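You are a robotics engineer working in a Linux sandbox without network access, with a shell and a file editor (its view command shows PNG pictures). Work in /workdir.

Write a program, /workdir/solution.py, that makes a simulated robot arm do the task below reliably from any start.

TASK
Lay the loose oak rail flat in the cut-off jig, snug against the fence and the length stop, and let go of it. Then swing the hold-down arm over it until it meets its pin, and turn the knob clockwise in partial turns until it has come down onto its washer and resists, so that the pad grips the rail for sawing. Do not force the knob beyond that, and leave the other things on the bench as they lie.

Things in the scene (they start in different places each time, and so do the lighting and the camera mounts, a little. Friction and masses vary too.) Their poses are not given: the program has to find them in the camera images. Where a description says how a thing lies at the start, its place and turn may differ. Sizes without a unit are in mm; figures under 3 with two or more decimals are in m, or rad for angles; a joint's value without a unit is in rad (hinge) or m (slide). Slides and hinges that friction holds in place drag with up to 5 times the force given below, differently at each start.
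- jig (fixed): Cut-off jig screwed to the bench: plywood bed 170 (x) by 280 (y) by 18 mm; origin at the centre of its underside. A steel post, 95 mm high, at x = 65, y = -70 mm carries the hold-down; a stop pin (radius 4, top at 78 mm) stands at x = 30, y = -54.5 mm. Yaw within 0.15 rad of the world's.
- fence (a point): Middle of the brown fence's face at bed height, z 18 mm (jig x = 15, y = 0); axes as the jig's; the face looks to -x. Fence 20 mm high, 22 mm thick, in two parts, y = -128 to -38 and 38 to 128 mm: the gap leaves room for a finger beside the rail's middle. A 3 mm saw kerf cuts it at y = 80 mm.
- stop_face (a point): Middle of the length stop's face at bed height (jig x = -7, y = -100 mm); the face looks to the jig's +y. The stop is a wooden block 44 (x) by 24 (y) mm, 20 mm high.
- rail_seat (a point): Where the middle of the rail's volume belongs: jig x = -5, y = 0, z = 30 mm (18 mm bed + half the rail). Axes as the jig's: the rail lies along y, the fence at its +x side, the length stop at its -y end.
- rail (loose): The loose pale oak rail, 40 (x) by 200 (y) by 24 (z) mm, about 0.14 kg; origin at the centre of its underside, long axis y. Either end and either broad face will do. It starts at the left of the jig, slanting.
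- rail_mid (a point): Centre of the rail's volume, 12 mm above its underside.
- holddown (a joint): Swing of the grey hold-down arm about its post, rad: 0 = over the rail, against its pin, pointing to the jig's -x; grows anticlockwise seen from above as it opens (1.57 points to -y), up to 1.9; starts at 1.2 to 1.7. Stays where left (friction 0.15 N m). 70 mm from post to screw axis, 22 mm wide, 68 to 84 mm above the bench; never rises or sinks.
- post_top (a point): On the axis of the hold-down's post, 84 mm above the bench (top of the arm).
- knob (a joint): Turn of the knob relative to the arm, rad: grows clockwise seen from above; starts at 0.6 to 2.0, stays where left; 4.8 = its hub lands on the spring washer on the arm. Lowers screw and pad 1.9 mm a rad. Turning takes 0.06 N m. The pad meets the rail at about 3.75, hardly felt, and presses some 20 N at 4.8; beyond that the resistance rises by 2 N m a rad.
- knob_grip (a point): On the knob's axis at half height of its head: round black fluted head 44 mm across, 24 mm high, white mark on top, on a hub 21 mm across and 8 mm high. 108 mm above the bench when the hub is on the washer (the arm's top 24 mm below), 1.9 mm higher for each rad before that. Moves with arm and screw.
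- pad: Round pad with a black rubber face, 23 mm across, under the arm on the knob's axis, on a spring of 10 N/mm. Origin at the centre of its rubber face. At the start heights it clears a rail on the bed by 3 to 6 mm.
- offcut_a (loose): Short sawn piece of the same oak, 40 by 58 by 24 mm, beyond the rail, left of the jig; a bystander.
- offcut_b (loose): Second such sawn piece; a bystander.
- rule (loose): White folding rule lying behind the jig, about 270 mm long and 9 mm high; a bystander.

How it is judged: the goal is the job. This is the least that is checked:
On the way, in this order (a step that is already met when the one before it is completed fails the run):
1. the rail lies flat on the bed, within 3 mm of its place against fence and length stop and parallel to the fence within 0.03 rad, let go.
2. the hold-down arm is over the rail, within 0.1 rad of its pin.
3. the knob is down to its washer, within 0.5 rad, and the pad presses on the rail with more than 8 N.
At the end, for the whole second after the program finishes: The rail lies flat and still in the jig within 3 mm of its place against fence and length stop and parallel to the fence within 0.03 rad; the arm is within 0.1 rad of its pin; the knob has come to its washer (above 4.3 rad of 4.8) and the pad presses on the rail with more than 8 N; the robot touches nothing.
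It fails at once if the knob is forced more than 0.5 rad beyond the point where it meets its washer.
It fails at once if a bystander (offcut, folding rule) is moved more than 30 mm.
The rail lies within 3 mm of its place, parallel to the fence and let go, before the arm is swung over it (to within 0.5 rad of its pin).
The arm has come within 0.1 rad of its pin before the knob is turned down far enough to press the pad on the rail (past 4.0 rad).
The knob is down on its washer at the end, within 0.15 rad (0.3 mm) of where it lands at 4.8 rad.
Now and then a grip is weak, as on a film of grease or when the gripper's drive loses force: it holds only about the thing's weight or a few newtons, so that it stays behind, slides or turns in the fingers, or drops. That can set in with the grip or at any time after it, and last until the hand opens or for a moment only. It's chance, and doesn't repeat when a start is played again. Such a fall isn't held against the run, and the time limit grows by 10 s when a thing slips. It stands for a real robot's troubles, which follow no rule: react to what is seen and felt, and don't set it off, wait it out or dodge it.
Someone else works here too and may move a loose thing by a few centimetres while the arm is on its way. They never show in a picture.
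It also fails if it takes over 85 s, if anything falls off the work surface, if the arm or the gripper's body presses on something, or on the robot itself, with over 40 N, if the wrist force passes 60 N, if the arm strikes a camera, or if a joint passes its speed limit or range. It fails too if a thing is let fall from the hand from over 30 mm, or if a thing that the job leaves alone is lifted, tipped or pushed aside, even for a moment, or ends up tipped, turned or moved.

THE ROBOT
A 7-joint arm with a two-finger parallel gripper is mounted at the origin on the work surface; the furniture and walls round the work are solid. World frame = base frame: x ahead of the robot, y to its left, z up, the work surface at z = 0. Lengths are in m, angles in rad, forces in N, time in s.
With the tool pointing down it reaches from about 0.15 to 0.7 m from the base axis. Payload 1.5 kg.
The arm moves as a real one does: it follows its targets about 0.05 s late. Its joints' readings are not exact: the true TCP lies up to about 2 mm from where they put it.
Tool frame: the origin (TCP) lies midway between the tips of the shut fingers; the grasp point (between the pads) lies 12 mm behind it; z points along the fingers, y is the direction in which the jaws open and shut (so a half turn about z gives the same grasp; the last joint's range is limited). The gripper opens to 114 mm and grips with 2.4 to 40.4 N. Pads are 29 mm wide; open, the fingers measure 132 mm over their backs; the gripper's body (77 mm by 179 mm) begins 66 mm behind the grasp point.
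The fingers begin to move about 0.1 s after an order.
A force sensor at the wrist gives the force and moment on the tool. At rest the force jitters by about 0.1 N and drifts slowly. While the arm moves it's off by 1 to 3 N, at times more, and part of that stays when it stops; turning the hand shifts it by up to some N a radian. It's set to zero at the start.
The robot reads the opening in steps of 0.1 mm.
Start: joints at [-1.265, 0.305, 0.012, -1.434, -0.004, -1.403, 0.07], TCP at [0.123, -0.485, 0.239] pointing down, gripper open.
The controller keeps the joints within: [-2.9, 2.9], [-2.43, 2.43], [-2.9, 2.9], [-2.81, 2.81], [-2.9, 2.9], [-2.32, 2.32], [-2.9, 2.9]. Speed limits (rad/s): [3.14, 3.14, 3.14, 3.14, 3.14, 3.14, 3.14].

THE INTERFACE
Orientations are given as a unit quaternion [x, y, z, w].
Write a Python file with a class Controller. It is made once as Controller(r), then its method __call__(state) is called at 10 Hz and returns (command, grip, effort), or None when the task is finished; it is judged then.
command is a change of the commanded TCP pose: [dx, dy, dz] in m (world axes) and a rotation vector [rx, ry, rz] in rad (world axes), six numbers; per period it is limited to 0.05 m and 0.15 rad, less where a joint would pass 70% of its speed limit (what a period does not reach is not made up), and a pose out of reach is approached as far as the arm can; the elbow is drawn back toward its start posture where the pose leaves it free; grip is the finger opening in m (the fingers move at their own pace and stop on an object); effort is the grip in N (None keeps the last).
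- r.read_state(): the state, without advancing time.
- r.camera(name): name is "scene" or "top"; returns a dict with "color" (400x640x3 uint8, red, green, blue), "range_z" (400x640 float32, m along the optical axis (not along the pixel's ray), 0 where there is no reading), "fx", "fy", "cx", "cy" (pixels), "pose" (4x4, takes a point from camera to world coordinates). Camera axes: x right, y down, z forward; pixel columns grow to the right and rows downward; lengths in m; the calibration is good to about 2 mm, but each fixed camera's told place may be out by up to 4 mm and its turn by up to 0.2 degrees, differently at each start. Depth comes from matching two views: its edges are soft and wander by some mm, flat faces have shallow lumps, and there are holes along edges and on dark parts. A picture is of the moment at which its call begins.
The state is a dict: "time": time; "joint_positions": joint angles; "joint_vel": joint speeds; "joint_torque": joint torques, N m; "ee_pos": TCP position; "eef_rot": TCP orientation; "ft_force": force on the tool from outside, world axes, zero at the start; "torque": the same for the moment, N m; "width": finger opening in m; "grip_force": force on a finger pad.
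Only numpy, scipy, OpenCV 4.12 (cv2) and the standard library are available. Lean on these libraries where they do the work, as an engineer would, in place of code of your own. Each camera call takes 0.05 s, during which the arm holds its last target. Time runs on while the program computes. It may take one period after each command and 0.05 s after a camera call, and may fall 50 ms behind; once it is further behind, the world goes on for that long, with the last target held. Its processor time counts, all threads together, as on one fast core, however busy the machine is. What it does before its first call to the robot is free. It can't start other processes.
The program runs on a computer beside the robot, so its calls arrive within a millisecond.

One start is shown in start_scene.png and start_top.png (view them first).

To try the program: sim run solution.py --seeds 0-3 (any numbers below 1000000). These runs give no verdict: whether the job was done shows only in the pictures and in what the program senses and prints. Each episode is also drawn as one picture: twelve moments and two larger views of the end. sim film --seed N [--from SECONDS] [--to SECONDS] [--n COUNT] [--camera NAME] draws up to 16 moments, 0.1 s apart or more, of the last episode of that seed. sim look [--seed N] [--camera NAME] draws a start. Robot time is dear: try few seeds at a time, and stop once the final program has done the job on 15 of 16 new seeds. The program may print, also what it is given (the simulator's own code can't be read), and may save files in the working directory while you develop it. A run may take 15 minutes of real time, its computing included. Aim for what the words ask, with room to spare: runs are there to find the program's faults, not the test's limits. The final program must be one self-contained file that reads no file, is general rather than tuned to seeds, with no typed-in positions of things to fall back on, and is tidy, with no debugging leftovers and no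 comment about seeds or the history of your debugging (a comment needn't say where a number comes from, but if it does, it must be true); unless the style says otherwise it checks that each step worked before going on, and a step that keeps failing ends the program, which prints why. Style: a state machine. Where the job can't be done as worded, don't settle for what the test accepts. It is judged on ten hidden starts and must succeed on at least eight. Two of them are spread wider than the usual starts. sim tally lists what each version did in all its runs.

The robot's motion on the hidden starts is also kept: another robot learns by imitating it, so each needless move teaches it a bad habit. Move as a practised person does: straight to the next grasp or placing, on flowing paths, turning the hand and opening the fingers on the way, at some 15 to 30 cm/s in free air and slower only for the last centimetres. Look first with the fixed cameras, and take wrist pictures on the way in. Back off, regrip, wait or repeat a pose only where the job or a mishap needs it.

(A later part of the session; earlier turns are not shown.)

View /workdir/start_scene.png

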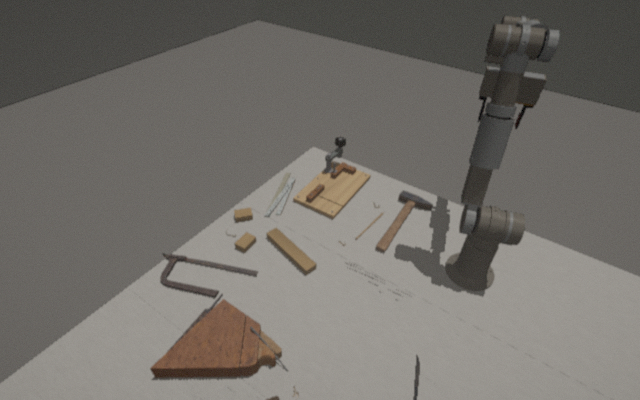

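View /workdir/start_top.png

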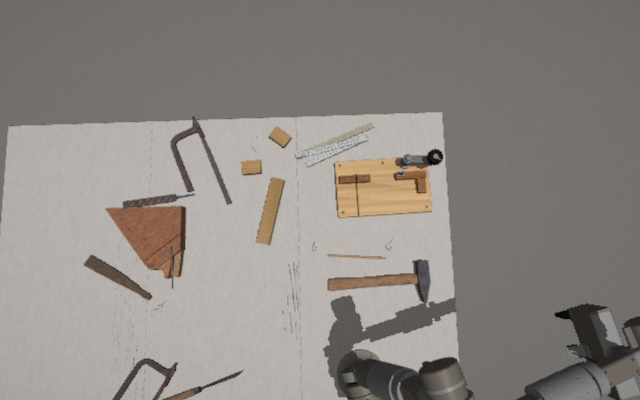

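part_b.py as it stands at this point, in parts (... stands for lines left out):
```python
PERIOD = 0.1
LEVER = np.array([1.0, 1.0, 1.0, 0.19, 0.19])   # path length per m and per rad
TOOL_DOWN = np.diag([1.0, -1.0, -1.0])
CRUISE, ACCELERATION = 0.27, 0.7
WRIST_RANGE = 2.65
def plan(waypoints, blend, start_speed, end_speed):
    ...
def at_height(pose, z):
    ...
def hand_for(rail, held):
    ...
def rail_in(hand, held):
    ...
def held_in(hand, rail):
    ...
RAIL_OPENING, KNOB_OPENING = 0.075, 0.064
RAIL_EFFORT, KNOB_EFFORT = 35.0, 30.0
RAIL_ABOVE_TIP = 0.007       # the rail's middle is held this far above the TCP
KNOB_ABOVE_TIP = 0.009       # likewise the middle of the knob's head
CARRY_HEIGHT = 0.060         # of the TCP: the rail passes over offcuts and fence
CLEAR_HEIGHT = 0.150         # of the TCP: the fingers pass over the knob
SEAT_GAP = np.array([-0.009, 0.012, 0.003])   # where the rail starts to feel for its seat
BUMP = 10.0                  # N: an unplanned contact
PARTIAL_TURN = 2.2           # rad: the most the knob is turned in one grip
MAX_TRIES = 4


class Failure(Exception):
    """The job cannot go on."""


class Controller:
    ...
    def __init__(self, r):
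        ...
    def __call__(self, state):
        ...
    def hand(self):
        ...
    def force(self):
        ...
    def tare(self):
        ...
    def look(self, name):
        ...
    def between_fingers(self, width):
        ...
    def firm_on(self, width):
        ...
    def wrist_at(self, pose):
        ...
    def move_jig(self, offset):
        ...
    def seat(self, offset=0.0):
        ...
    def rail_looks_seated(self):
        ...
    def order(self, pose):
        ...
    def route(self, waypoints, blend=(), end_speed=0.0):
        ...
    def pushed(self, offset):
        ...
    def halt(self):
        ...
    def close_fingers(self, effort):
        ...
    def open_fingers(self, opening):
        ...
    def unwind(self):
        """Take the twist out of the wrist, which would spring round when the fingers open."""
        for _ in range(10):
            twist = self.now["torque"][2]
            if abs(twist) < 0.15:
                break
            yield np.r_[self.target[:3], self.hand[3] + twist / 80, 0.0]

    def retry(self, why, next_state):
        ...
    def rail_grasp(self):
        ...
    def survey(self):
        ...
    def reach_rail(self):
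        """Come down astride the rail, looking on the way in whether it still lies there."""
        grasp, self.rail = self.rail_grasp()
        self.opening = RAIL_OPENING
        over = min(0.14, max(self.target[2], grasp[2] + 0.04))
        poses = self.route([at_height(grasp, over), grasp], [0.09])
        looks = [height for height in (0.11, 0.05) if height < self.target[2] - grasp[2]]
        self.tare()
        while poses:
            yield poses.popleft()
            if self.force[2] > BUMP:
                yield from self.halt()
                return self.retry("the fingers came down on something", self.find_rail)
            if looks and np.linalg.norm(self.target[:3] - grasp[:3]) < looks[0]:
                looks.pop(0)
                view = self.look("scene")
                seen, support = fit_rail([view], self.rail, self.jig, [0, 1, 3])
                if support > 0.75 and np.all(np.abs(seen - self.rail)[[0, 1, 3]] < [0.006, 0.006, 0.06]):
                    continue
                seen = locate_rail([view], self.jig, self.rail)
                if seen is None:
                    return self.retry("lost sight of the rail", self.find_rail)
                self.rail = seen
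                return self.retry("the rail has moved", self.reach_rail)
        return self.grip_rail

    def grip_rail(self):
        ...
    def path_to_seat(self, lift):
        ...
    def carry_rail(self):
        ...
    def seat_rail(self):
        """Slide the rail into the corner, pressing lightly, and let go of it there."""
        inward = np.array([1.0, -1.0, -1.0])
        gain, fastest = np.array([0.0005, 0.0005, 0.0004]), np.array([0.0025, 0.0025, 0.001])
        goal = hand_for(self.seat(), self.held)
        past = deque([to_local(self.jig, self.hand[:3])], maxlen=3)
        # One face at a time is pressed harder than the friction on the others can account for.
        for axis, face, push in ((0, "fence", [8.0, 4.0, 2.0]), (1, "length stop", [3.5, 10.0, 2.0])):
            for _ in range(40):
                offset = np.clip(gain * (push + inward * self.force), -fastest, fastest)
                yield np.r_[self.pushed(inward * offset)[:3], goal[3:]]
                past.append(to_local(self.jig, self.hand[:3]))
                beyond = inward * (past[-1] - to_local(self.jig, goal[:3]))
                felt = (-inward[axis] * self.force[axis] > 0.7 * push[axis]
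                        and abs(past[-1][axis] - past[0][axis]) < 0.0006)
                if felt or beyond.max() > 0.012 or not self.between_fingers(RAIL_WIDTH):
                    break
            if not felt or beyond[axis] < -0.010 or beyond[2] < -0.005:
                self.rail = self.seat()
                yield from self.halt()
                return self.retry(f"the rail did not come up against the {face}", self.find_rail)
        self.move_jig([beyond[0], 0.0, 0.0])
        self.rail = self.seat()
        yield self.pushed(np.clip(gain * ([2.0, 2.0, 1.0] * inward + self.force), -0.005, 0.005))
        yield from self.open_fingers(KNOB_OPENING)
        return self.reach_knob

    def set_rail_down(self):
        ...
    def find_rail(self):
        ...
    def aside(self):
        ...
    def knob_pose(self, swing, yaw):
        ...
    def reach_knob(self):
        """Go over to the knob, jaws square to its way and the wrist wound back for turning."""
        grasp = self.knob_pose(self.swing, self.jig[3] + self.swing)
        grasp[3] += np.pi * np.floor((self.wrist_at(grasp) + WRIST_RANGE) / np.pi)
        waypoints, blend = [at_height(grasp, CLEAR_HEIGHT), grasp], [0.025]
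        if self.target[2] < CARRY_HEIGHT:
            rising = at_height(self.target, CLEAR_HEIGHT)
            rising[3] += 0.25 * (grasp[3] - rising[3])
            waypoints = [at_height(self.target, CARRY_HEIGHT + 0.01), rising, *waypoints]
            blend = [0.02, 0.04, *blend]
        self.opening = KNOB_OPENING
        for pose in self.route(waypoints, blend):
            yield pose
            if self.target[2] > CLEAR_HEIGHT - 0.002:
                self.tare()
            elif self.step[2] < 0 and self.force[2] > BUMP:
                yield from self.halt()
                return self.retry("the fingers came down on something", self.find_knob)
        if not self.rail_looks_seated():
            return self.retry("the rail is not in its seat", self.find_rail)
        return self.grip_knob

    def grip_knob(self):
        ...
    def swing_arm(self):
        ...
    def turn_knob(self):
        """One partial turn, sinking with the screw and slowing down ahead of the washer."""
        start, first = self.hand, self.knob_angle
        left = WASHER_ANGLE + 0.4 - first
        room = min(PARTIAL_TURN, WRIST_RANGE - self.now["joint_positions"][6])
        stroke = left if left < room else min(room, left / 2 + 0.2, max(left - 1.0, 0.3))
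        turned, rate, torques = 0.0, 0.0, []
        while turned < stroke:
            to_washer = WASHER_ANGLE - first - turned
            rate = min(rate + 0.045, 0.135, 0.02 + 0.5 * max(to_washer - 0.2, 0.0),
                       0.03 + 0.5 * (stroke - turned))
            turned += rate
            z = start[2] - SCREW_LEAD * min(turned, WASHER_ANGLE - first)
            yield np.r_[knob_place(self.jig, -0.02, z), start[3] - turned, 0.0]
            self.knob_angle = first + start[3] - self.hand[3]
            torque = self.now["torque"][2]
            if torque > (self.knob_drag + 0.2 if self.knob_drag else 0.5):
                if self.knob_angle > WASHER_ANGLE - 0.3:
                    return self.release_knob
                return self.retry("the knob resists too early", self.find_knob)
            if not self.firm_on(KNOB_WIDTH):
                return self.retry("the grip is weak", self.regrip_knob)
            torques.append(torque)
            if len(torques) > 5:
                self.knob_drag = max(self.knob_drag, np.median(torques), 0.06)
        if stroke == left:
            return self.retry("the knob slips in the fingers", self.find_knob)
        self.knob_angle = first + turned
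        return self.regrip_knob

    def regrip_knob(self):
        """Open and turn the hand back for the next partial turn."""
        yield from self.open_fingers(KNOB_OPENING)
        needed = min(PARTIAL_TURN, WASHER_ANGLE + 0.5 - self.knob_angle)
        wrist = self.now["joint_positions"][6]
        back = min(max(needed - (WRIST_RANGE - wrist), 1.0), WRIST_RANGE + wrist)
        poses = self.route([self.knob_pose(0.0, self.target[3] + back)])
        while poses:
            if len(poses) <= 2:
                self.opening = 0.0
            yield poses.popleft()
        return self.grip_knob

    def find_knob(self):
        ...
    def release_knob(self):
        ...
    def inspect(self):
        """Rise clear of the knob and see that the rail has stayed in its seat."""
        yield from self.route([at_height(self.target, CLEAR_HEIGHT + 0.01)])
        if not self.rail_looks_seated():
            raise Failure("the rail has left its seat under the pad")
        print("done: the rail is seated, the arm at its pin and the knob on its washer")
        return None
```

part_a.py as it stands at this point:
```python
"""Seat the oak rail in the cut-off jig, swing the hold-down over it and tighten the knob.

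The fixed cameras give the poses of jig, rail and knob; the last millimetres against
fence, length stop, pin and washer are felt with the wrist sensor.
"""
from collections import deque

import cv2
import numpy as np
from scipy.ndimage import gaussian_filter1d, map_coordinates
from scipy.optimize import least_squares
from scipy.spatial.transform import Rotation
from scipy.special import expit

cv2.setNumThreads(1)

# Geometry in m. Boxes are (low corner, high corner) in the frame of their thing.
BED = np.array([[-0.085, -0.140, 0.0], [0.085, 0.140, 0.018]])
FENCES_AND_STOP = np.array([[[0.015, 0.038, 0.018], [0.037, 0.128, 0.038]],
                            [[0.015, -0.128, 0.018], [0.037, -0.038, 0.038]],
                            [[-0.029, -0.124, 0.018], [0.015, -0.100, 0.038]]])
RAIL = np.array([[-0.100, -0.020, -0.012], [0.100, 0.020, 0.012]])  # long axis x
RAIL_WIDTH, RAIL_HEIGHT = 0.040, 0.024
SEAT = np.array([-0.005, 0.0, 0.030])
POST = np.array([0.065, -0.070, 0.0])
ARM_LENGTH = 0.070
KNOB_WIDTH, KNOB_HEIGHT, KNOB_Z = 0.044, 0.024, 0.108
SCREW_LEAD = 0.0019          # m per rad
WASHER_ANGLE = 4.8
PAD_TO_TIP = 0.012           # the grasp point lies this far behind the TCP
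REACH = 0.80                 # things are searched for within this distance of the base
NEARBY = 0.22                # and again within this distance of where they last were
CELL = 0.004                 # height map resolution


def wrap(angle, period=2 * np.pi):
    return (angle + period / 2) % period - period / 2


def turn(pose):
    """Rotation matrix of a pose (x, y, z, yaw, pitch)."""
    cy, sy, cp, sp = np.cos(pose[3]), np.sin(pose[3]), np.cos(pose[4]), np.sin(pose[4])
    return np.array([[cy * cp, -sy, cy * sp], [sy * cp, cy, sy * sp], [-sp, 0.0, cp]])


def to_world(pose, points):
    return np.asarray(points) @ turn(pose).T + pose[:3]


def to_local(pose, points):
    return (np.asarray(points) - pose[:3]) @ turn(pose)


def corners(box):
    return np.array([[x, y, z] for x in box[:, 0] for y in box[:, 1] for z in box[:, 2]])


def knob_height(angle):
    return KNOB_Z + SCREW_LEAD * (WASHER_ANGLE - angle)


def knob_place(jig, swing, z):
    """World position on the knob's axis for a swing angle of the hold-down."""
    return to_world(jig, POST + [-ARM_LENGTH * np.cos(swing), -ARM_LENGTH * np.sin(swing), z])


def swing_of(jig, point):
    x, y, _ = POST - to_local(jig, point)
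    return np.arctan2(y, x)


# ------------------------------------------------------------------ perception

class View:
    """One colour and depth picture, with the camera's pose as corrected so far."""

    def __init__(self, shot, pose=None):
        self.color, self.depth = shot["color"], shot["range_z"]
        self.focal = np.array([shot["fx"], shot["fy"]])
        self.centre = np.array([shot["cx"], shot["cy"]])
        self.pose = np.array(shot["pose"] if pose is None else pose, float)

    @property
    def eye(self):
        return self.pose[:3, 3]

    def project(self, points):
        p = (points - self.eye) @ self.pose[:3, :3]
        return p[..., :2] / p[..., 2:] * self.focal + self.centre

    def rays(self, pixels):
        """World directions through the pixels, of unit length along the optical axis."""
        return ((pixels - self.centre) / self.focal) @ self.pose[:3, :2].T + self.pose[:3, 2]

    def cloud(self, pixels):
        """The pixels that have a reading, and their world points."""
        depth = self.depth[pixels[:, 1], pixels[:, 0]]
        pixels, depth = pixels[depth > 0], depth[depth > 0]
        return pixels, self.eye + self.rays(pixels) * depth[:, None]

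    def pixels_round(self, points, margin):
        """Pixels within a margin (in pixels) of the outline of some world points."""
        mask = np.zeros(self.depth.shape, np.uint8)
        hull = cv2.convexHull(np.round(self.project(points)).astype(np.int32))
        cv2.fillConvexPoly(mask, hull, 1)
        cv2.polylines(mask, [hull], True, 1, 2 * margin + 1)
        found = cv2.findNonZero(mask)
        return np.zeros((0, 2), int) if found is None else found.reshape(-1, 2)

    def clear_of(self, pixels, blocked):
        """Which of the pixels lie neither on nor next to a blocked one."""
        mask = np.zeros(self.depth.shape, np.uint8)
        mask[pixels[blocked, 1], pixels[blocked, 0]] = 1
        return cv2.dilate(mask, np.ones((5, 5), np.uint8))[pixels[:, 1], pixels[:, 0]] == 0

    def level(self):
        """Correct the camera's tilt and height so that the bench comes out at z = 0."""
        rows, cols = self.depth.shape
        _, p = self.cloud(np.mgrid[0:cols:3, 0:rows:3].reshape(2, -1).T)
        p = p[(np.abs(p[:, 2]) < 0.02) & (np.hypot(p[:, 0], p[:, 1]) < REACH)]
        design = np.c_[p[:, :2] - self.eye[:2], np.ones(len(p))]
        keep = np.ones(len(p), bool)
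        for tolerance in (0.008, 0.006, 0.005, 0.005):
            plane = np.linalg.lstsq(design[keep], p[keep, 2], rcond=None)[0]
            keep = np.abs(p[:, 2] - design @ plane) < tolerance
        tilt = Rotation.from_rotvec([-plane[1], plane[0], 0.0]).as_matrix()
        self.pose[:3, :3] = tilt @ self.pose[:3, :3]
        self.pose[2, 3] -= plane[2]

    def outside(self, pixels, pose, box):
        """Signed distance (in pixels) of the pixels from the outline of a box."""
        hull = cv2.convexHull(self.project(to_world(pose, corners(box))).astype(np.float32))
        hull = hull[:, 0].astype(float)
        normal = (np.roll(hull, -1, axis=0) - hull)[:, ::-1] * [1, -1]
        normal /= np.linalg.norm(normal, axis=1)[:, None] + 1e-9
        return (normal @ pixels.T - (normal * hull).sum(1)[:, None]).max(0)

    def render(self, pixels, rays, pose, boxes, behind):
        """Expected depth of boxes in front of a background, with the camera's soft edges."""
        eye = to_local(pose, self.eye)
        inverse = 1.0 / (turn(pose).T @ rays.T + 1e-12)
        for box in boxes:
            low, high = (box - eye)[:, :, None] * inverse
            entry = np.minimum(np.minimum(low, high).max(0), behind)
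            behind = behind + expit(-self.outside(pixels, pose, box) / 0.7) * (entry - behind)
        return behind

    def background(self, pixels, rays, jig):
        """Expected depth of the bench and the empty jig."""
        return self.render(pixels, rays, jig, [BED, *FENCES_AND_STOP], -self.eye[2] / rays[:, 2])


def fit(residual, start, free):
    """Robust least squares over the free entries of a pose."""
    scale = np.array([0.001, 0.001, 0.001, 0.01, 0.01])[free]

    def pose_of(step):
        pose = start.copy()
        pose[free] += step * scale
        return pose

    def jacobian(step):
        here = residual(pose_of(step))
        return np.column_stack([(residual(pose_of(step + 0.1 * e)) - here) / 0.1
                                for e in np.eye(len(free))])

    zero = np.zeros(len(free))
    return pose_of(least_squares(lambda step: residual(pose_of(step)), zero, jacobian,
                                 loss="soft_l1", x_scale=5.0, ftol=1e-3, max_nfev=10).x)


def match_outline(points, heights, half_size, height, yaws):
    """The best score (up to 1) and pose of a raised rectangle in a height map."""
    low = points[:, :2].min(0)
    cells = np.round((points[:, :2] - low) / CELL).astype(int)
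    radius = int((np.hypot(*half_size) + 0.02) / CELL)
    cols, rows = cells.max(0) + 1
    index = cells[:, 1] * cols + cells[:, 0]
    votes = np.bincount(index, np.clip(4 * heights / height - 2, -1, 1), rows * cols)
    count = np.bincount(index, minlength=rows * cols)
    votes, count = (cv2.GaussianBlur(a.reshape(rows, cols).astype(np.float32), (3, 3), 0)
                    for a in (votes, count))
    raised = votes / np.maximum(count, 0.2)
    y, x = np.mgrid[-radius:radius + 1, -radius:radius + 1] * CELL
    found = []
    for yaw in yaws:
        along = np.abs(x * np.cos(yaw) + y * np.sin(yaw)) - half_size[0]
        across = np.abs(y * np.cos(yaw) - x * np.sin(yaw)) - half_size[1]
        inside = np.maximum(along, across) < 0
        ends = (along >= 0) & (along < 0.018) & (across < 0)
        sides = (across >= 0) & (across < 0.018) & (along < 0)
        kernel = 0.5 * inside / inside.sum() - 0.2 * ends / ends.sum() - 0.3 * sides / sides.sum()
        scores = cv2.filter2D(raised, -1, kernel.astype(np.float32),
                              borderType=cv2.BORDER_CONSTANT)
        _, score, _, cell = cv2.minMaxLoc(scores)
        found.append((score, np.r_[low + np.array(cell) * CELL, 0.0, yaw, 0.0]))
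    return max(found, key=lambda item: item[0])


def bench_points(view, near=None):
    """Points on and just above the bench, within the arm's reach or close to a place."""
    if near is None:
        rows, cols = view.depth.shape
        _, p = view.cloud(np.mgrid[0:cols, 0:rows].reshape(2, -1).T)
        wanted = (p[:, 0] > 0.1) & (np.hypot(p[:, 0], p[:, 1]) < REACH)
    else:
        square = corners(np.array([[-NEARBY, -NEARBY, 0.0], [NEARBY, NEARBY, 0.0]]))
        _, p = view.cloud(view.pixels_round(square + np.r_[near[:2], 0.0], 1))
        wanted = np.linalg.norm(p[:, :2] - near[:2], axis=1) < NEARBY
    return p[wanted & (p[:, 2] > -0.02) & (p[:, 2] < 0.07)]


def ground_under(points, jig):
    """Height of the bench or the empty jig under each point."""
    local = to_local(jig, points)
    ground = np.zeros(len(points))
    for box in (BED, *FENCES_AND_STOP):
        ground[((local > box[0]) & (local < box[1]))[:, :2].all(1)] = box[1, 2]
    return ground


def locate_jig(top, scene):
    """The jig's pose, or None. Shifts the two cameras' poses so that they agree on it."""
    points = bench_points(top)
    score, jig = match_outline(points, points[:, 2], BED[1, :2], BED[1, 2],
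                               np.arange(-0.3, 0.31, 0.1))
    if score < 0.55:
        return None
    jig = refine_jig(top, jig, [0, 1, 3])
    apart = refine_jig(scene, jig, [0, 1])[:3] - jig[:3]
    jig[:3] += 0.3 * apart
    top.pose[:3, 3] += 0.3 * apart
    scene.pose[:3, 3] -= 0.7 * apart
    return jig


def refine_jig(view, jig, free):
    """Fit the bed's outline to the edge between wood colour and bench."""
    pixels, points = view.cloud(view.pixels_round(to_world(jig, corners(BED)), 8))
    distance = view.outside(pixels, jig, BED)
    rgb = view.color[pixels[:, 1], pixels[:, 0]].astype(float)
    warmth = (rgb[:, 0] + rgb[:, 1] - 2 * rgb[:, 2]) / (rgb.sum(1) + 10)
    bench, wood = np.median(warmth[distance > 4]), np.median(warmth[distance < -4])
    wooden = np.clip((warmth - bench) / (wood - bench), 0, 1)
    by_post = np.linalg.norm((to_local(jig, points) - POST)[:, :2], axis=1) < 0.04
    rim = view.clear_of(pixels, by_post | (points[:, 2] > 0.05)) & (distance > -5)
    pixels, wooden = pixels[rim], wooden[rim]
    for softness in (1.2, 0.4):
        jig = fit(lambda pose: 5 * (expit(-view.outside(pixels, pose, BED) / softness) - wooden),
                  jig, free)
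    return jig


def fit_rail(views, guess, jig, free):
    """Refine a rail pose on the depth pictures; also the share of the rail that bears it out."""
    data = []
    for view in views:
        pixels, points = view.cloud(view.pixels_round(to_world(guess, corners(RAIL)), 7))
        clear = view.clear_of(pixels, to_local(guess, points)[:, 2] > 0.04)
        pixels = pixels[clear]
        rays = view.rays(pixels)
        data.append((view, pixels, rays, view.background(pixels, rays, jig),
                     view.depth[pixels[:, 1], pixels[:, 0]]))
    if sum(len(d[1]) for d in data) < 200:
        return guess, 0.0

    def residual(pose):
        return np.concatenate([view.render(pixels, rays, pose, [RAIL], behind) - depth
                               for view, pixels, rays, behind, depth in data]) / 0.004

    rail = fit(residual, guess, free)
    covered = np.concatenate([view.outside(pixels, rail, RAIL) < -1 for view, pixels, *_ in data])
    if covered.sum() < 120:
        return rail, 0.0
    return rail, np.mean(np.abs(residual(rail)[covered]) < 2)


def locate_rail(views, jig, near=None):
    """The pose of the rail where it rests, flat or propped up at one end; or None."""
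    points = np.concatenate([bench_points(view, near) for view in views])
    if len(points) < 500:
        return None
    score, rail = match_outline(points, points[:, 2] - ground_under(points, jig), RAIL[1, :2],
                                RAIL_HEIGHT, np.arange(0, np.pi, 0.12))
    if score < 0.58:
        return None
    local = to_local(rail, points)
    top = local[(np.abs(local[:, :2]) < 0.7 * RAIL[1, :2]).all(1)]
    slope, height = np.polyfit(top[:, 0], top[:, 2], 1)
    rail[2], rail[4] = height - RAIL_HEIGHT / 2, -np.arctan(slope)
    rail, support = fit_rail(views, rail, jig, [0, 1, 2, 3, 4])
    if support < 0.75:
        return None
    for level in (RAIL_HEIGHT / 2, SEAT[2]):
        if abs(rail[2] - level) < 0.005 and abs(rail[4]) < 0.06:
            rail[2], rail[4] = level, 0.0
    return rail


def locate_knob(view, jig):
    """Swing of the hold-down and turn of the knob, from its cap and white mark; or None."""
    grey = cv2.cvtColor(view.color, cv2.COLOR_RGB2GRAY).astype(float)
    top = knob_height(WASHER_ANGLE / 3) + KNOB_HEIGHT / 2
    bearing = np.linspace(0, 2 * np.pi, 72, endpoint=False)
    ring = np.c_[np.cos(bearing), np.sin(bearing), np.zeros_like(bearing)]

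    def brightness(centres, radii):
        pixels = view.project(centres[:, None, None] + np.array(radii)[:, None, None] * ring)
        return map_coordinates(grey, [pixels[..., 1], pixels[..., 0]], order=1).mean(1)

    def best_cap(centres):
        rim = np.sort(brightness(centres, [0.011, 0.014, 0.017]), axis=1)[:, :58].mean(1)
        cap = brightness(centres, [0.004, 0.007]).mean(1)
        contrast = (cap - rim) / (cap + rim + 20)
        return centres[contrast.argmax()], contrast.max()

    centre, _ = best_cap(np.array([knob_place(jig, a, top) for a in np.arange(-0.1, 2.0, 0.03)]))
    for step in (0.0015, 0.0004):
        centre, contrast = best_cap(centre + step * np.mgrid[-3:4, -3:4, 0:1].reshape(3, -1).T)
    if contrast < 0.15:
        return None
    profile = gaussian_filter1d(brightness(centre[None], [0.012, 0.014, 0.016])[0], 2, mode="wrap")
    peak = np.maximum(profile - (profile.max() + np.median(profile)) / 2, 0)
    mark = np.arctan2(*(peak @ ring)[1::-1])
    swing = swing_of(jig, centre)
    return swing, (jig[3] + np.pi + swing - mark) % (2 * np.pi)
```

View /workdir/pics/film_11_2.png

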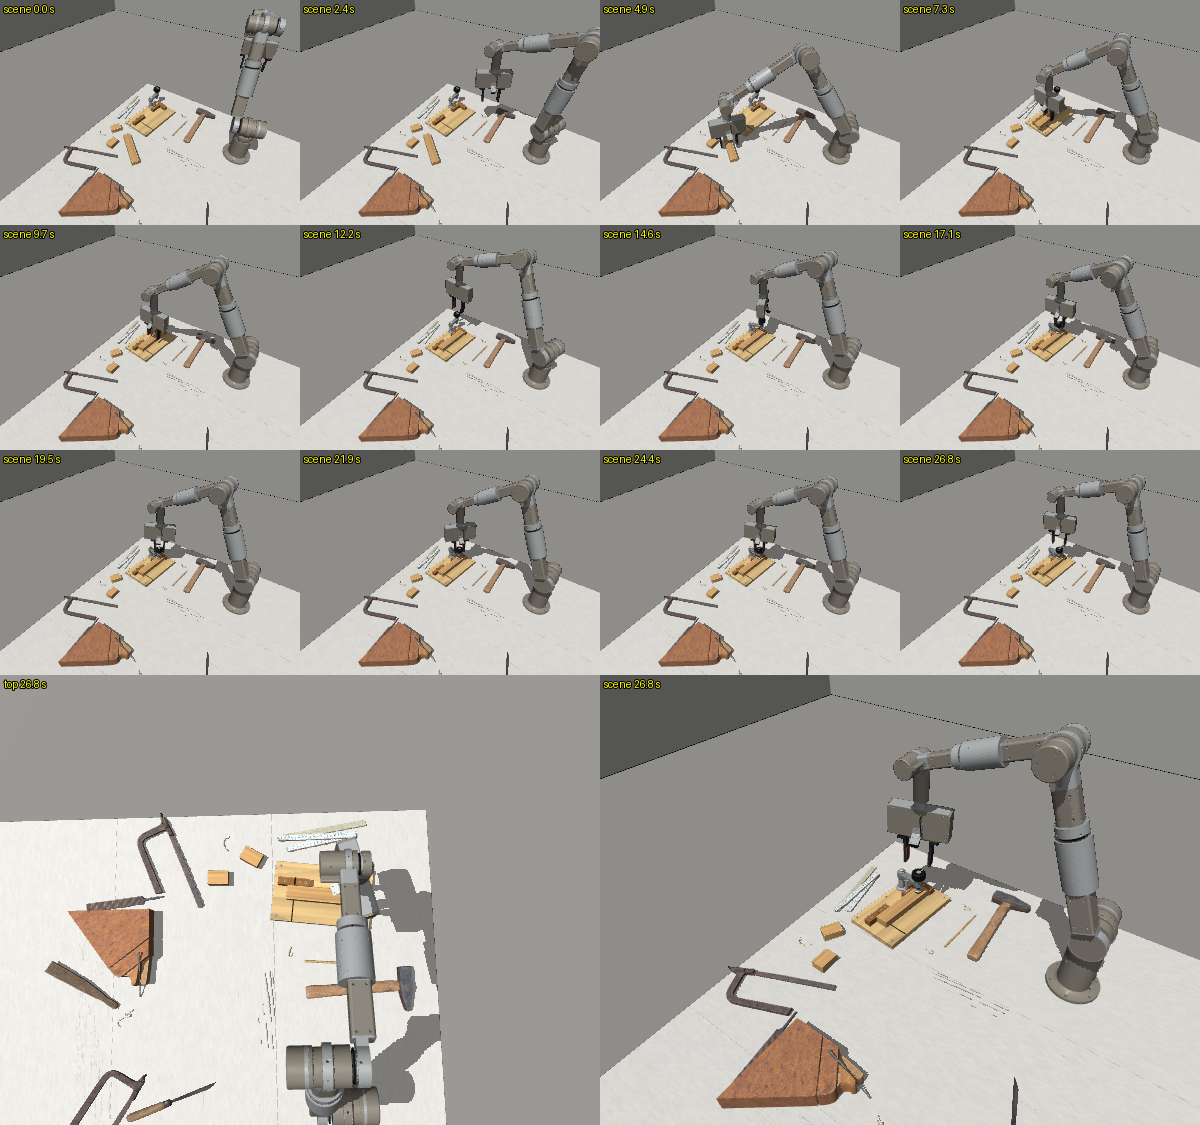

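```bash
cd /workdir; python3 - <<'E'
s=open('part_b.py').read()
def rep(a,b):
    global s
    assert s.count(a)==1,a
    s=s.replace(a,b)
rep("PARTIAL_TURN = 2.2 ","PARTIAL_TURN = 2.6 ")
rep("WASHER_ANGLE + 0.5 - self.knob_angle","WASHER_ANGLE + 0.7 - self.knob_angle")
rep("needed = min(PARTIAL_TURN, WASHER_ANGLE + 0.7 - self.knob_angle)","needed = min(PARTIAL_TURN, WASHER_ANGLE + OVERRUN - self.knob_angle) + 0.3")
rep("left = WASHER_ANGLE + 0.4 - first","left = max(WASHER_ANGLE - first, 0.0) + OVERRUN")
rep("MAX_TRIES = 4","OVERRUN = 0.4                # rad past the expected washer, unresisted: the fingers are slipping\nMAX_TRIES = 4")
rep('''        for _ in range(10):
            twist = self.now["torque"][2]
            if abs(twist) < 0.15:
                break
            yield np.r_[self.target[:3], self.hand[3] + twist / 80, 0.0]
''','''        yaw = self.hand[3]
        for _ in range(10):
            twist = self.now["torque"][2]
            if abs(twist) < 0.2:
                break
            yaw += twist / 70
            yield np.r_[self.target[:3], yaw, 0.0]
''')
rep('''        over = min(0.14, max(self.target[2], grasp[2] + 0.04))
''','''        over = 0.14 if self.target[2] > 0.13 else grasp[2] + 0.045
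''')
rep('''                view = self.look("scene")
                seen, support = fit_rail([view], self.rail, self.jig, [0, 1, 3])
                if support > 0.75 and np.all(np.abs(seen - self.rail)[[0, 1, 3]] < [0.006, 0.006, 0.06]):
                    continue
                seen = locate_rail([view], self.jig, self.rail)
                if seen is None:
                    return self.retry("lost sight of the rail", self.find_rail)
                self.rail = seen
                return self.retry("the rail has moved", self.reach_rail)
''','''                seen = track_rail(self.look("scene"), self.jig, self.rail)
                if seen is None:
                    return self.retry("lost sight of the rail", self.find_rail)
                if not same_place(seen, self.rail):
                    self.rail = seen
                    return self.retry("the rail has moved", self.reach_rail)
''')
rep('''        yield self.pushed(np.clip(gain * ([2.0, 2.0, 1.0] * inward + self.force), -0.005, 0.005))
''','''        for _ in range(2):      # ease off, or the hand would spring forward as it opens
            yield self.pushed(np.clip(1.6 * gain * (2.0 * inward + self.force), -0.005, 0.005))
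''')
rep('''        if not self.rail_looks_seated():
            return self.retry("the rail is not in its seat", self.find_rail)
''','''        if self.swing > 0.6 and not self.rail_looks_seated():
            return self.retry("the rail is not in its seat", self.find_rail)
''')
rep('''        turned, rate, torques = 0.0, 0.0, []
''','''        turned, rate, torques = 0.0, 0.0, []
        give = np.zeros(3)      # yields to the knob, keeping a light push toward the pin
''')
rep('''            yield np.r_[knob_place(self.jig, -0.02, z), start[3] - turned, 0.0]
''','''            give = np.clip(give + 0.0002 * (self.force + [0.0, 2.0, 0.0]), -0.003, 0.003)
            yield np.r_[knob_place(self.jig, 0.0, z) + turn(self.jig) @ give, start[3] - turned, 0.0]
''')
rep('''                self.opening = 0.0
            yield poses.popleft()
''','''                self.opening = 0.0
            yield poses.popleft()
        self.tare()
''')
open('part_b.py','w').write(s)
s=open('part_a.py').read()
rep("def locate_knob",'''def same_place(a, b):
    return np.linalg.norm(a[:2] - b[:2]) < 0.007 and abs(wrap(a[3] - b[3], np.pi)) < 0.06


def track_rail(view, jig, rail):
    """The pose of a resting rail that may have been moved a little; or None."""
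    guess = rail
    for _ in range(3):
        seen, support = fit_rail([view], guess, jig, [0, 1, 3])
        if support < 0.8:
            break
        if same_place(seen, guess):
            return seen
        guess = seen
    return locate_rail([view], jig, rail)


def locate_knob''')
open('part_a.py','w').write(s)
E
cat > dev_end.py <<'E'
_ins=_Base.inspect
def inspect(self):
    yield from _ins(self)
    yield from self.route([self.aside()])
    vs=[self.look('top') for _ in range(4)]
    v=vs[0]; v.color=np.mean([x.color for x in vs],0).astype(np.uint8)
    j=refine_jig(v,self.jig.copy(),[0,1,3])
    r,s=_fr(vs,self.seat(),j,[0,1,2,3,4])
    print('END knob',np.round(locate_knob(v,j),3),'rail',((to_local(j,r[:3])-SEAT)*1e3).round(1),round(wrap(r[3]-j[3]-np.pi/2,np.pi),3))
    g=np.mgrid[-150:150:.4,-90:90:.4].transpose(2,1,0)*1e-3
    px=v.project(to_world(j,np.dstack([-g[...,1],-g[...,0],0*g[...,0]+.042]))).astype(np.float32)
    im=cv2.remap(v.color[...,::-1].copy(),px[...,0],px[...,1],cv2.INTER_CUBIC)
    for x0,y0 in((-25,100),(15,100),(-25,-100)): cv2.drawMarker(im,(int((150-y0)/.4),int((90-x0)/.4)),(255,0,0),cv2.MARKER_CROSS,15)
    cv2.imwrite('/workdir/pics/end_%d.png'%(_t.time()*1e3%1e8),im)
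_Base.inspect=inspect
E
cat part_a.py part_b.py dev_tail.py dev_end.py > dev.py; sim run dev.py --seeds 4-7 | cut -c1-150
```

```text
seed 4: ran (25.61 s, 0.31 s of it while the program computed)
  peaks (forces smoothed over 0.04 s; joint_speed as a share of its limit): {'wrist_N': 10.26, 'joint_speed': 0.46}
  printed:
       fit 1 [0, 1, 2, 3, 4] d(mm along,across,up) [ 0.2  1.7 -0.9] [-0.034 -0.011] sup 0.97
    0.0 -> reach_rail  hand [-345.1 -604.5  238.3] F [0. 0. 0.] Mz 0.02 k 1.89 sw 1.66 drag 0.00
       fit 1 [0, 1, 3] d(mm along,across,up) [-4.1 -1.1  0. ] [0.001 0.   ] sup 0.96
       fit 1 [0, 1, 3] d(mm along,across,up) [-2.8 -0.   0. ] [0.019 0.   ] sup 0.99
    4.5 -> grip_rail  hand [-217.   200.2    7.6] F [ 0.5  0.2 -0.1] Mz 0.01 k 1.89 sw 1.66 drag 0.00
    5.0 -> carry_rail  hand [-218.9  199.7    5. ] F [-0.3 -0.1 -0.4] Mz 0.01 k 1.89 sw 1.66 drag 0.00
       fit 1 [0, 1, 2, 4] d(mm along,across,up) [-0.9 -0.1 -1.2] [0.    0.024] sup 0.97
       fit 1 [0, 1, 2, 4] d(mm along,across,up) [-3.4 -2.1  2.8] [ 0.    -0.034] sup 0.89
    7.5 -> seat_rail  hand [-14.6  13.   27.5] F [0.3 0.1 0.9] Mz 0.01 k 1.89 sw 1.66 drag 0.00
    9.2 -> reach_knob  hand [-2.7 -9.7 23.4] F [0.7 0.4 2.2] Mz -0.01 k 1.89 sw 1.66 drag 0.00
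       fit 1 [0, 1, 2, 3, 4] d(mm along,across,up) [ 2.5  1.2 -0.8] [ 0.01  -0.005] sup 0.99
    12.6 -> grip_knob  hand [  71.7 -137.9  106.8] F [0.  0.5 0.3] Mz 0.01 k 1.89 sw 1.66 drag 0.00
    13.1 -> swing_arm  hand [  72.6 -135.4  103.7] F [ 2.1  0.5 -1.7] Mz -0.01 k 1.89 sw 1.66 drag 0.00
    15.8 -> turn_knob  hand [ -2.3 -70.1 103.6] F [ 5.  -5.1 -5.3] Mz 0.08 k 1.94 sw 0.00 drag 0.00
    17.4 -> regrip_knob  hand [ -5.7 -72.5 100. ] F [-0.5 -2.1 -0.3] Mz 0.08 k 3.80 sw 0.00 drag 0.09
    18.9 -> grip_knob  hand [ -3.9 -67.3 100.7] F [ 0.4 -0.3  0.4] Mz 0.00 k 3.80 sw 0.00 drag 0.09
    19.1 -> turn_knob  hand [ -6.5 -68.1 100.9] F [-0.2 -0.5 -0. ] Mz -0.01 k 3.80 sw 0.00 drag 0.09
    21.0 -> release_knob  hand [ -4.  -67.4  99.1] F [ 0.2 -4.2 -5.1] Mz 0.31 k 4.81 sw 0.00 drag 0.11
    21.5 -> inspect  hand [ -3.3 -57.9 100.9] F [0.3 1.4 0.6] Mz -0.01 k 4.81 sw 0.00 drag 0.11
       fit 1 [0, 1, 2, 3, 4] d(mm along,across,up) [-1.8 -0.3  0.5] [-0.007 -0.001] sup 0.97
    done: the rail is seated, the arm at its pin and the knob on its washer
    END knob [-0.007  4.771] rail [-0.5  1.9 -0.8] -0.023
    /workdir/data/log_14411843.pkl
    24.0 -> None  hand [-249.3 -247.4  220.2] F [0.5 0.8 0.2] Mz -0.00 k 4.81 sw 0.00 drag 0.11
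seed 5: ran (25.05 s, 0.35 s of it while the program computed)
  peaks (forces smoothed over 0.04 s; joint_speed as a share of its limit): {'wrist_N': 13.26, 'joint_speed': 0.45}
  printed:
       fit 1 [0, 1, 2, 3, 4] d(mm along,across,up) [ 0.8  1.2 -0.3] [0.022 0.007] sup 0.96
    0.0 -> reach_rail  hand [-356.8 -414.8  238.3] F [0. 0. 0.] Mz 0.01 k 1.23 sw 1.36 drag 0.00
       fit 1 [0, 1, 3] d(mm along,across,up) [-4.5 -2.1  0. ] [0.021 0.   ] sup 0.99
       fit 1 [0, 1, 3] d(mm along,across,up) [-4.1 -2.   0. ] [0.026 0.   ] sup 0.99
    4.4 -> grip_rail  hand [-65.4 325.6   7.2] F [ 0.5 -0.1  0.4] Mz -0.01 k 1.23 sw 1.36 drag 0.00
    4.9 -> carry_rail  hand [-67.1 325.4   4.8] F [-0.2 -0.  -0.6] Mz 0.00 k 1.23 sw 1.36 drag 0.00
       fit 1 [0, 1, 2, 4] d(mm along,across,up) [-4.8  0.2  2.9] [ 0.   -0.03] sup 0.98
       fit 1 [0, 1, 2, 4] d(mm along,across,up) [-4.3 -0.5  3.5] [ 0.   -0.03] sup 0.82
    7.2 -> seat_rail  hand [-15.1  14.   27.6] F [-0.3  0.3  0.2] Mz -0.00 k 1.23 sw 1.36 drag 0.00
    8.7 -> reach_knob  hand [-2.3 -2.8 24.5] F [1.4 0.6 1.4] Mz 0.00 k 1.23 sw 1.36 drag 0.00
       fit 1 [0, 1, 2, 3, 4] d(mm along,across,up) [3.4 2.8 0.4] [ 0.006 -0.02 ] sup 0.97
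    11.9 -> grip_knob  hand [  51.3 -137.2  108.2] F [ 0.  -0.5 -0.2] Mz 0.02 k 1.23 sw 1.36 drag 0.00
    12.4 -> swing_arm  hand [  53.8 -135.2  105.1] F [ 2.7 -1.5 -2.1] Mz 0.03 k 1.23 sw 1.36 drag 0.00
    14.8 -> turn_knob  hand [ -1.7 -70.1 104.9] F [ 4.5 -7.9 -2.6] Mz 0.13 k 1.29 sw 0.00 drag 0.00
    16.6 -> regrip_knob  hand [ -6.  -72.2 100.8] F [-0.8 -2.4 -1.7] Mz 0.07 k 3.46 sw 0.00 drag 0.10
    18.3 -> grip_knob  hand [ -3.1 -67.7 101.5] F [-0.4  0.1  0.3] Mz -0.02 k 3.46 sw 0.00 drag 0.10
    18.5 -> turn_knob  hand [ -5.7 -68.4 101.6] F [-0.6 -1.3  0.2] Mz -0.01 k 3.46 sw 0.00 drag 0.10
    20.5 -> release_knob  hand [ -2.9 -68.3  99.2] F [-0.9 -3.7  2.2] Mz 0.42 k 4.78 sw 0.00 drag 0.10
    21.0 -> inspect  hand [  1.2 -59.4 100.4] F [0.8 0.8 0.7] Mz -0.01 k 4.78 sw 0.00 drag 0.10
       fit 1 [0, 1, 2, 3, 4] d(mm along,across,up) [-3.  -3.1  0.3] [-0.004  0.001] sup 0.96
    done: the rail is seated, the arm at its pin and the knob on its washer
    END knob [-0.018  4.767] rail [-1.1  4.1 -0.5] 0.017
    /workdir/data/log_14407451.pkl
    23.4 -> None  hand [-250.5 -246.7  219.2] F [ 0.  -0.2  0.2] Mz -0.02 k 4.78 sw 0.00 drag 0.10
seed 6: ran (26.2 s, 0.3 s of it while the program computed)
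  peaks (forces smoothed over 0.04 s; joint_speed as a share of its limit): {'wrist_N': 13.51, 'joint_speed': 0.45}
  printed:
       fit 1 [0, 1, 2, 3, 4] d(mm along,across,up) [-0.2  3.1 -0.3] [-0.039 -0.002] sup 0.97
    0.0 -> reach_rail  hand [-371.9 -452.3  238.3] F [0. 0. 0.] Mz 0.00 k 0.83 sw 1.21 drag 0.00
       fit 1 [0, 1, 3] d(mm along,across,up) [-1.9  4.7  0. ] [-0.016  0.   ] sup 0.98
       fit 1 [0, 1, 3] d(mm along,across,up) [-3.   4.3  0. ] [-0.025  0.   ] sup 0.99
    4.7 -> grip_rail  hand [-128.7  353.2    7.2] F [-0.7 -0.2  0.5] Mz 0.02 k 0.83 sw 1.21 drag 0.00
    5.2 -> carry_rail  hand [-129.8  353.8    4.9] F [-0.1  0.1 -0.4] Mz 0.01 k 0.83 sw 1.21 drag 0.00
       fit 1 [0, 1, 2, 4] d(mm along,across,up) [-2.5  4.1  2.3] [ 0.    -0.018] sup 0.93
       fit 1 [0, 1, 2, 4] d(mm along,across,up) [-3.7  0.5  3.5] [ 0.    -0.025] sup 0.88
    7.9 -> seat_rail  hand [-14.7  15.4  27.9] F [-0.4 -0.2 -0.3] Mz 0.02 k 0.83 sw 1.21 drag 0.00
    9.2 -> reach_knob  hand [-2.9 -3.5 25.3] F [ 0.1 -1.   1.6] Mz -0.01 k 0.83 sw 1.21 drag 0.00
       fit 1 [0, 1, 2, 3, 4] d(mm along,across,up) [4.5 0.7 1.1] [-0.011  0.02 ] sup 0.93
    12.3 -> grip_knob  hand [  40.5 -135.8  108.8] F [-0.3  0.   0. ] Mz -0.02 k 0.83 sw 1.21 drag 0.00
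    12.8 -> swing_arm  hand [  40.4 -134.5  105.6] F [-0.3  0.1 -0.8] Mz -0.02 k 0.83 sw 1.21 drag 0.00
    15.4 -> turn_knob  hand [ -6.8 -69.9 105.5] F [ -3.  -12.1  -4.8] Mz 0.05 k 0.90 sw 0.00 drag 0.00
    17.4 -> regrip_knob  hand [ -3.8 -69.2 100.8] F [ 0.7 -1.7  0.5] Mz 0.07 k 3.28 sw 0.00 drag 0.08
    19.4 -> grip_knob  hand [ -3.6 -69.4 101.6] F [ 0.3 -0.1  0.2] Mz -0.01 k 3.28 sw 0.00 drag 0.08
    19.6 -> turn_knob  hand [ -5.3 -70.8 101.8] F [ 0.3 -1.4 -0.3] Mz 0.01 k 3.28 sw 0.00 drag 0.08
    21.7 -> release_knob  hand [ -4.9 -70.4  99.1] F [-1.2 -4.8 -3.9] Mz 0.65 k 4.76 sw 0.00 drag 0.11
    22.2 -> inspect  hand [ -1.3 -61.4 100.5] F [ 0.8 -0.1 -0.4] Mz -0.00 k 4.76 sw 0.00 drag 0.11
       fit 1 [0, 1, 2, 3, 4] d(mm along,across,up) [-2.2 -1.1  1.9] [-0.02  -0.017] sup 0.92
    done: the rail is seated, the arm at its pin and the knob on its washer
    END knob [-0.009  4.78 ] rail [ 0.5  1.7 -0.4] 0.002
    /workdir/data/log_14408727.pkl
    24.6 -> None  hand [-247.7 -248.1  220.3] F [0.8 0.4 0.4] Mz -0.00 k 4.76 sw 0.00 drag 0.11
seed 7: ran (25.82 s, 0.33 s of it while the program computed)
  peaks (forces smoothed over 0.04 s; joint_speed as a share of its limit): {'wrist_N': 11.86, 'joint_speed': 0.47}
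  printed:
       fit 1 [0, 1, 2, 3, 4] d(mm along,across,up) [3.  0.8 0.4] [0.021 0.   ] sup 0.98
    0.0 -> reach_rail  hand [-413.1 -435.5  238.3] F [0. 0. 0.] Mz 0.02 k 1.65 sw 1.67 drag 0.00
       fit 1 [0, 1, 3] d(mm along,across,up) [-3.1  0.8  0. ] [-0.019  0.   ] sup 0.98
       fit 1 [0, 1, 3] d(mm along,across,up) [-1.6  1.2  0. ] [-0.024  0.   ] sup 0.99
    4.4 -> grip_rail  hand [-148.8  292.7    7.2] F [ 0.2 -0.4  0.3] Mz 0.01 k 1.65 sw 1.67 drag 0.00
    4.9 -> carry_rail  hand [-149.8  293.6    4.8] F [-0.6 -0.6  1.3] Mz -0.01 k 1.65 sw 1.67 drag 0.00
       fit 1 [0, 1, 2, 4] d(mm along,across,up) [-2.4  1.4  1.5] [0.    0.007] sup 0.94
       fit 1 [0, 1, 2, 4] d(mm along,across,up) [-1.4 -3.1 -0.7] [0.    0.028] sup 0.79
    7.3 -> seat_rail  hand [-14.9  14.9  27.4] F [ 0.3 -0.3  0.1] Mz 0.01 k 1.65 sw 1.67 drag 0.00
    8.9 -> reach_knob  hand [-2.4 -5.6 25.3] F [ 0.4 -1.3  1.3] Mz -0.01 k 1.65 sw 1.67 drag 0.00
       fit 1 [0, 1, 2, 3, 4] d(mm along,across,up) [4.2 2.1 0.8] [-0.024 -0.007] sup 0.98
    12.3 -> grip_knob  hand [  73.1 -137.5  107.5] F [ 0.4  0.2 -0.3] Mz 0.01 k 1.65 sw 1.67 drag 0.00
    12.8 -> swing_arm  hand [  73.4 -134.3  103.9] F [ 0.3  1.3 -0.9] Mz -0.00 k 1.65 sw 1.67 drag 0.00
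    16.1 -> turn_knob  hand [ -3.  -70.1 103.5] F [ -1.3 -11.5   0.5] Mz 0.09 k 1.76 sw 0.00 drag 0.00
    17.7 -> regrip_knob  hand [ -6.1 -72.4 100. ] F [-0.8 -1.6  0.1] Mz 0.06 k 3.68 sw 0.00 drag 0.09
    19.2 -> grip_knob  hand [ -3.  -67.3 100.8] F [ 0.  -0.  -0.1] Mz -0.00 k 3.68 sw 0.00 drag 0.09
    19.4 -> turn_knob  hand [ -6.2 -68.9 101. ] F [-3.  -0.8  0.5] Mz 0.00 k 3.68 sw 0.00 drag 0.09
    21.2 -> release_knob  hand [ -4.2 -68.7  98.9] F [-0.6 -4.1  4.5] Mz 0.39 k 4.77 sw 0.00 drag 0.11
    21.7 -> inspect  hand [ -0.6 -58.2  98.7] F [ 1.8  1.6 -0.2] Mz 0.09 k 4.77 sw 0.00 drag 0.11
       fit 1 [0, 1, 2, 3, 4] d(mm along,across,up) [-4.3 -3.4 -0.3] [-0.011 -0.012] sup 0.95
    done: the rail is seated, the arm at its pin and the knob on its washer
    END knob [-0.013  4.741] rail [ 1.   2.1 -0.4] -0.003
    /workdir/data/log_14409558.pkl
    24.2 -> None  hand [-248.5 -246.9  220.4] F [-0.5 -0.4  0.6] Mz 0.01 k 4.77 sw 0.00 drag 0.11
seed 4 drawn, picture: /workdir/pics/film_15_4.png
seed 5 drawn, picture: /workdir/pics/film_15_5.png
seed 6 drawn, picture: /workdir/pics/film_15_6.png
seed 7 drawn, picture: /workdir/pics/film_15_7.png
4 run
```

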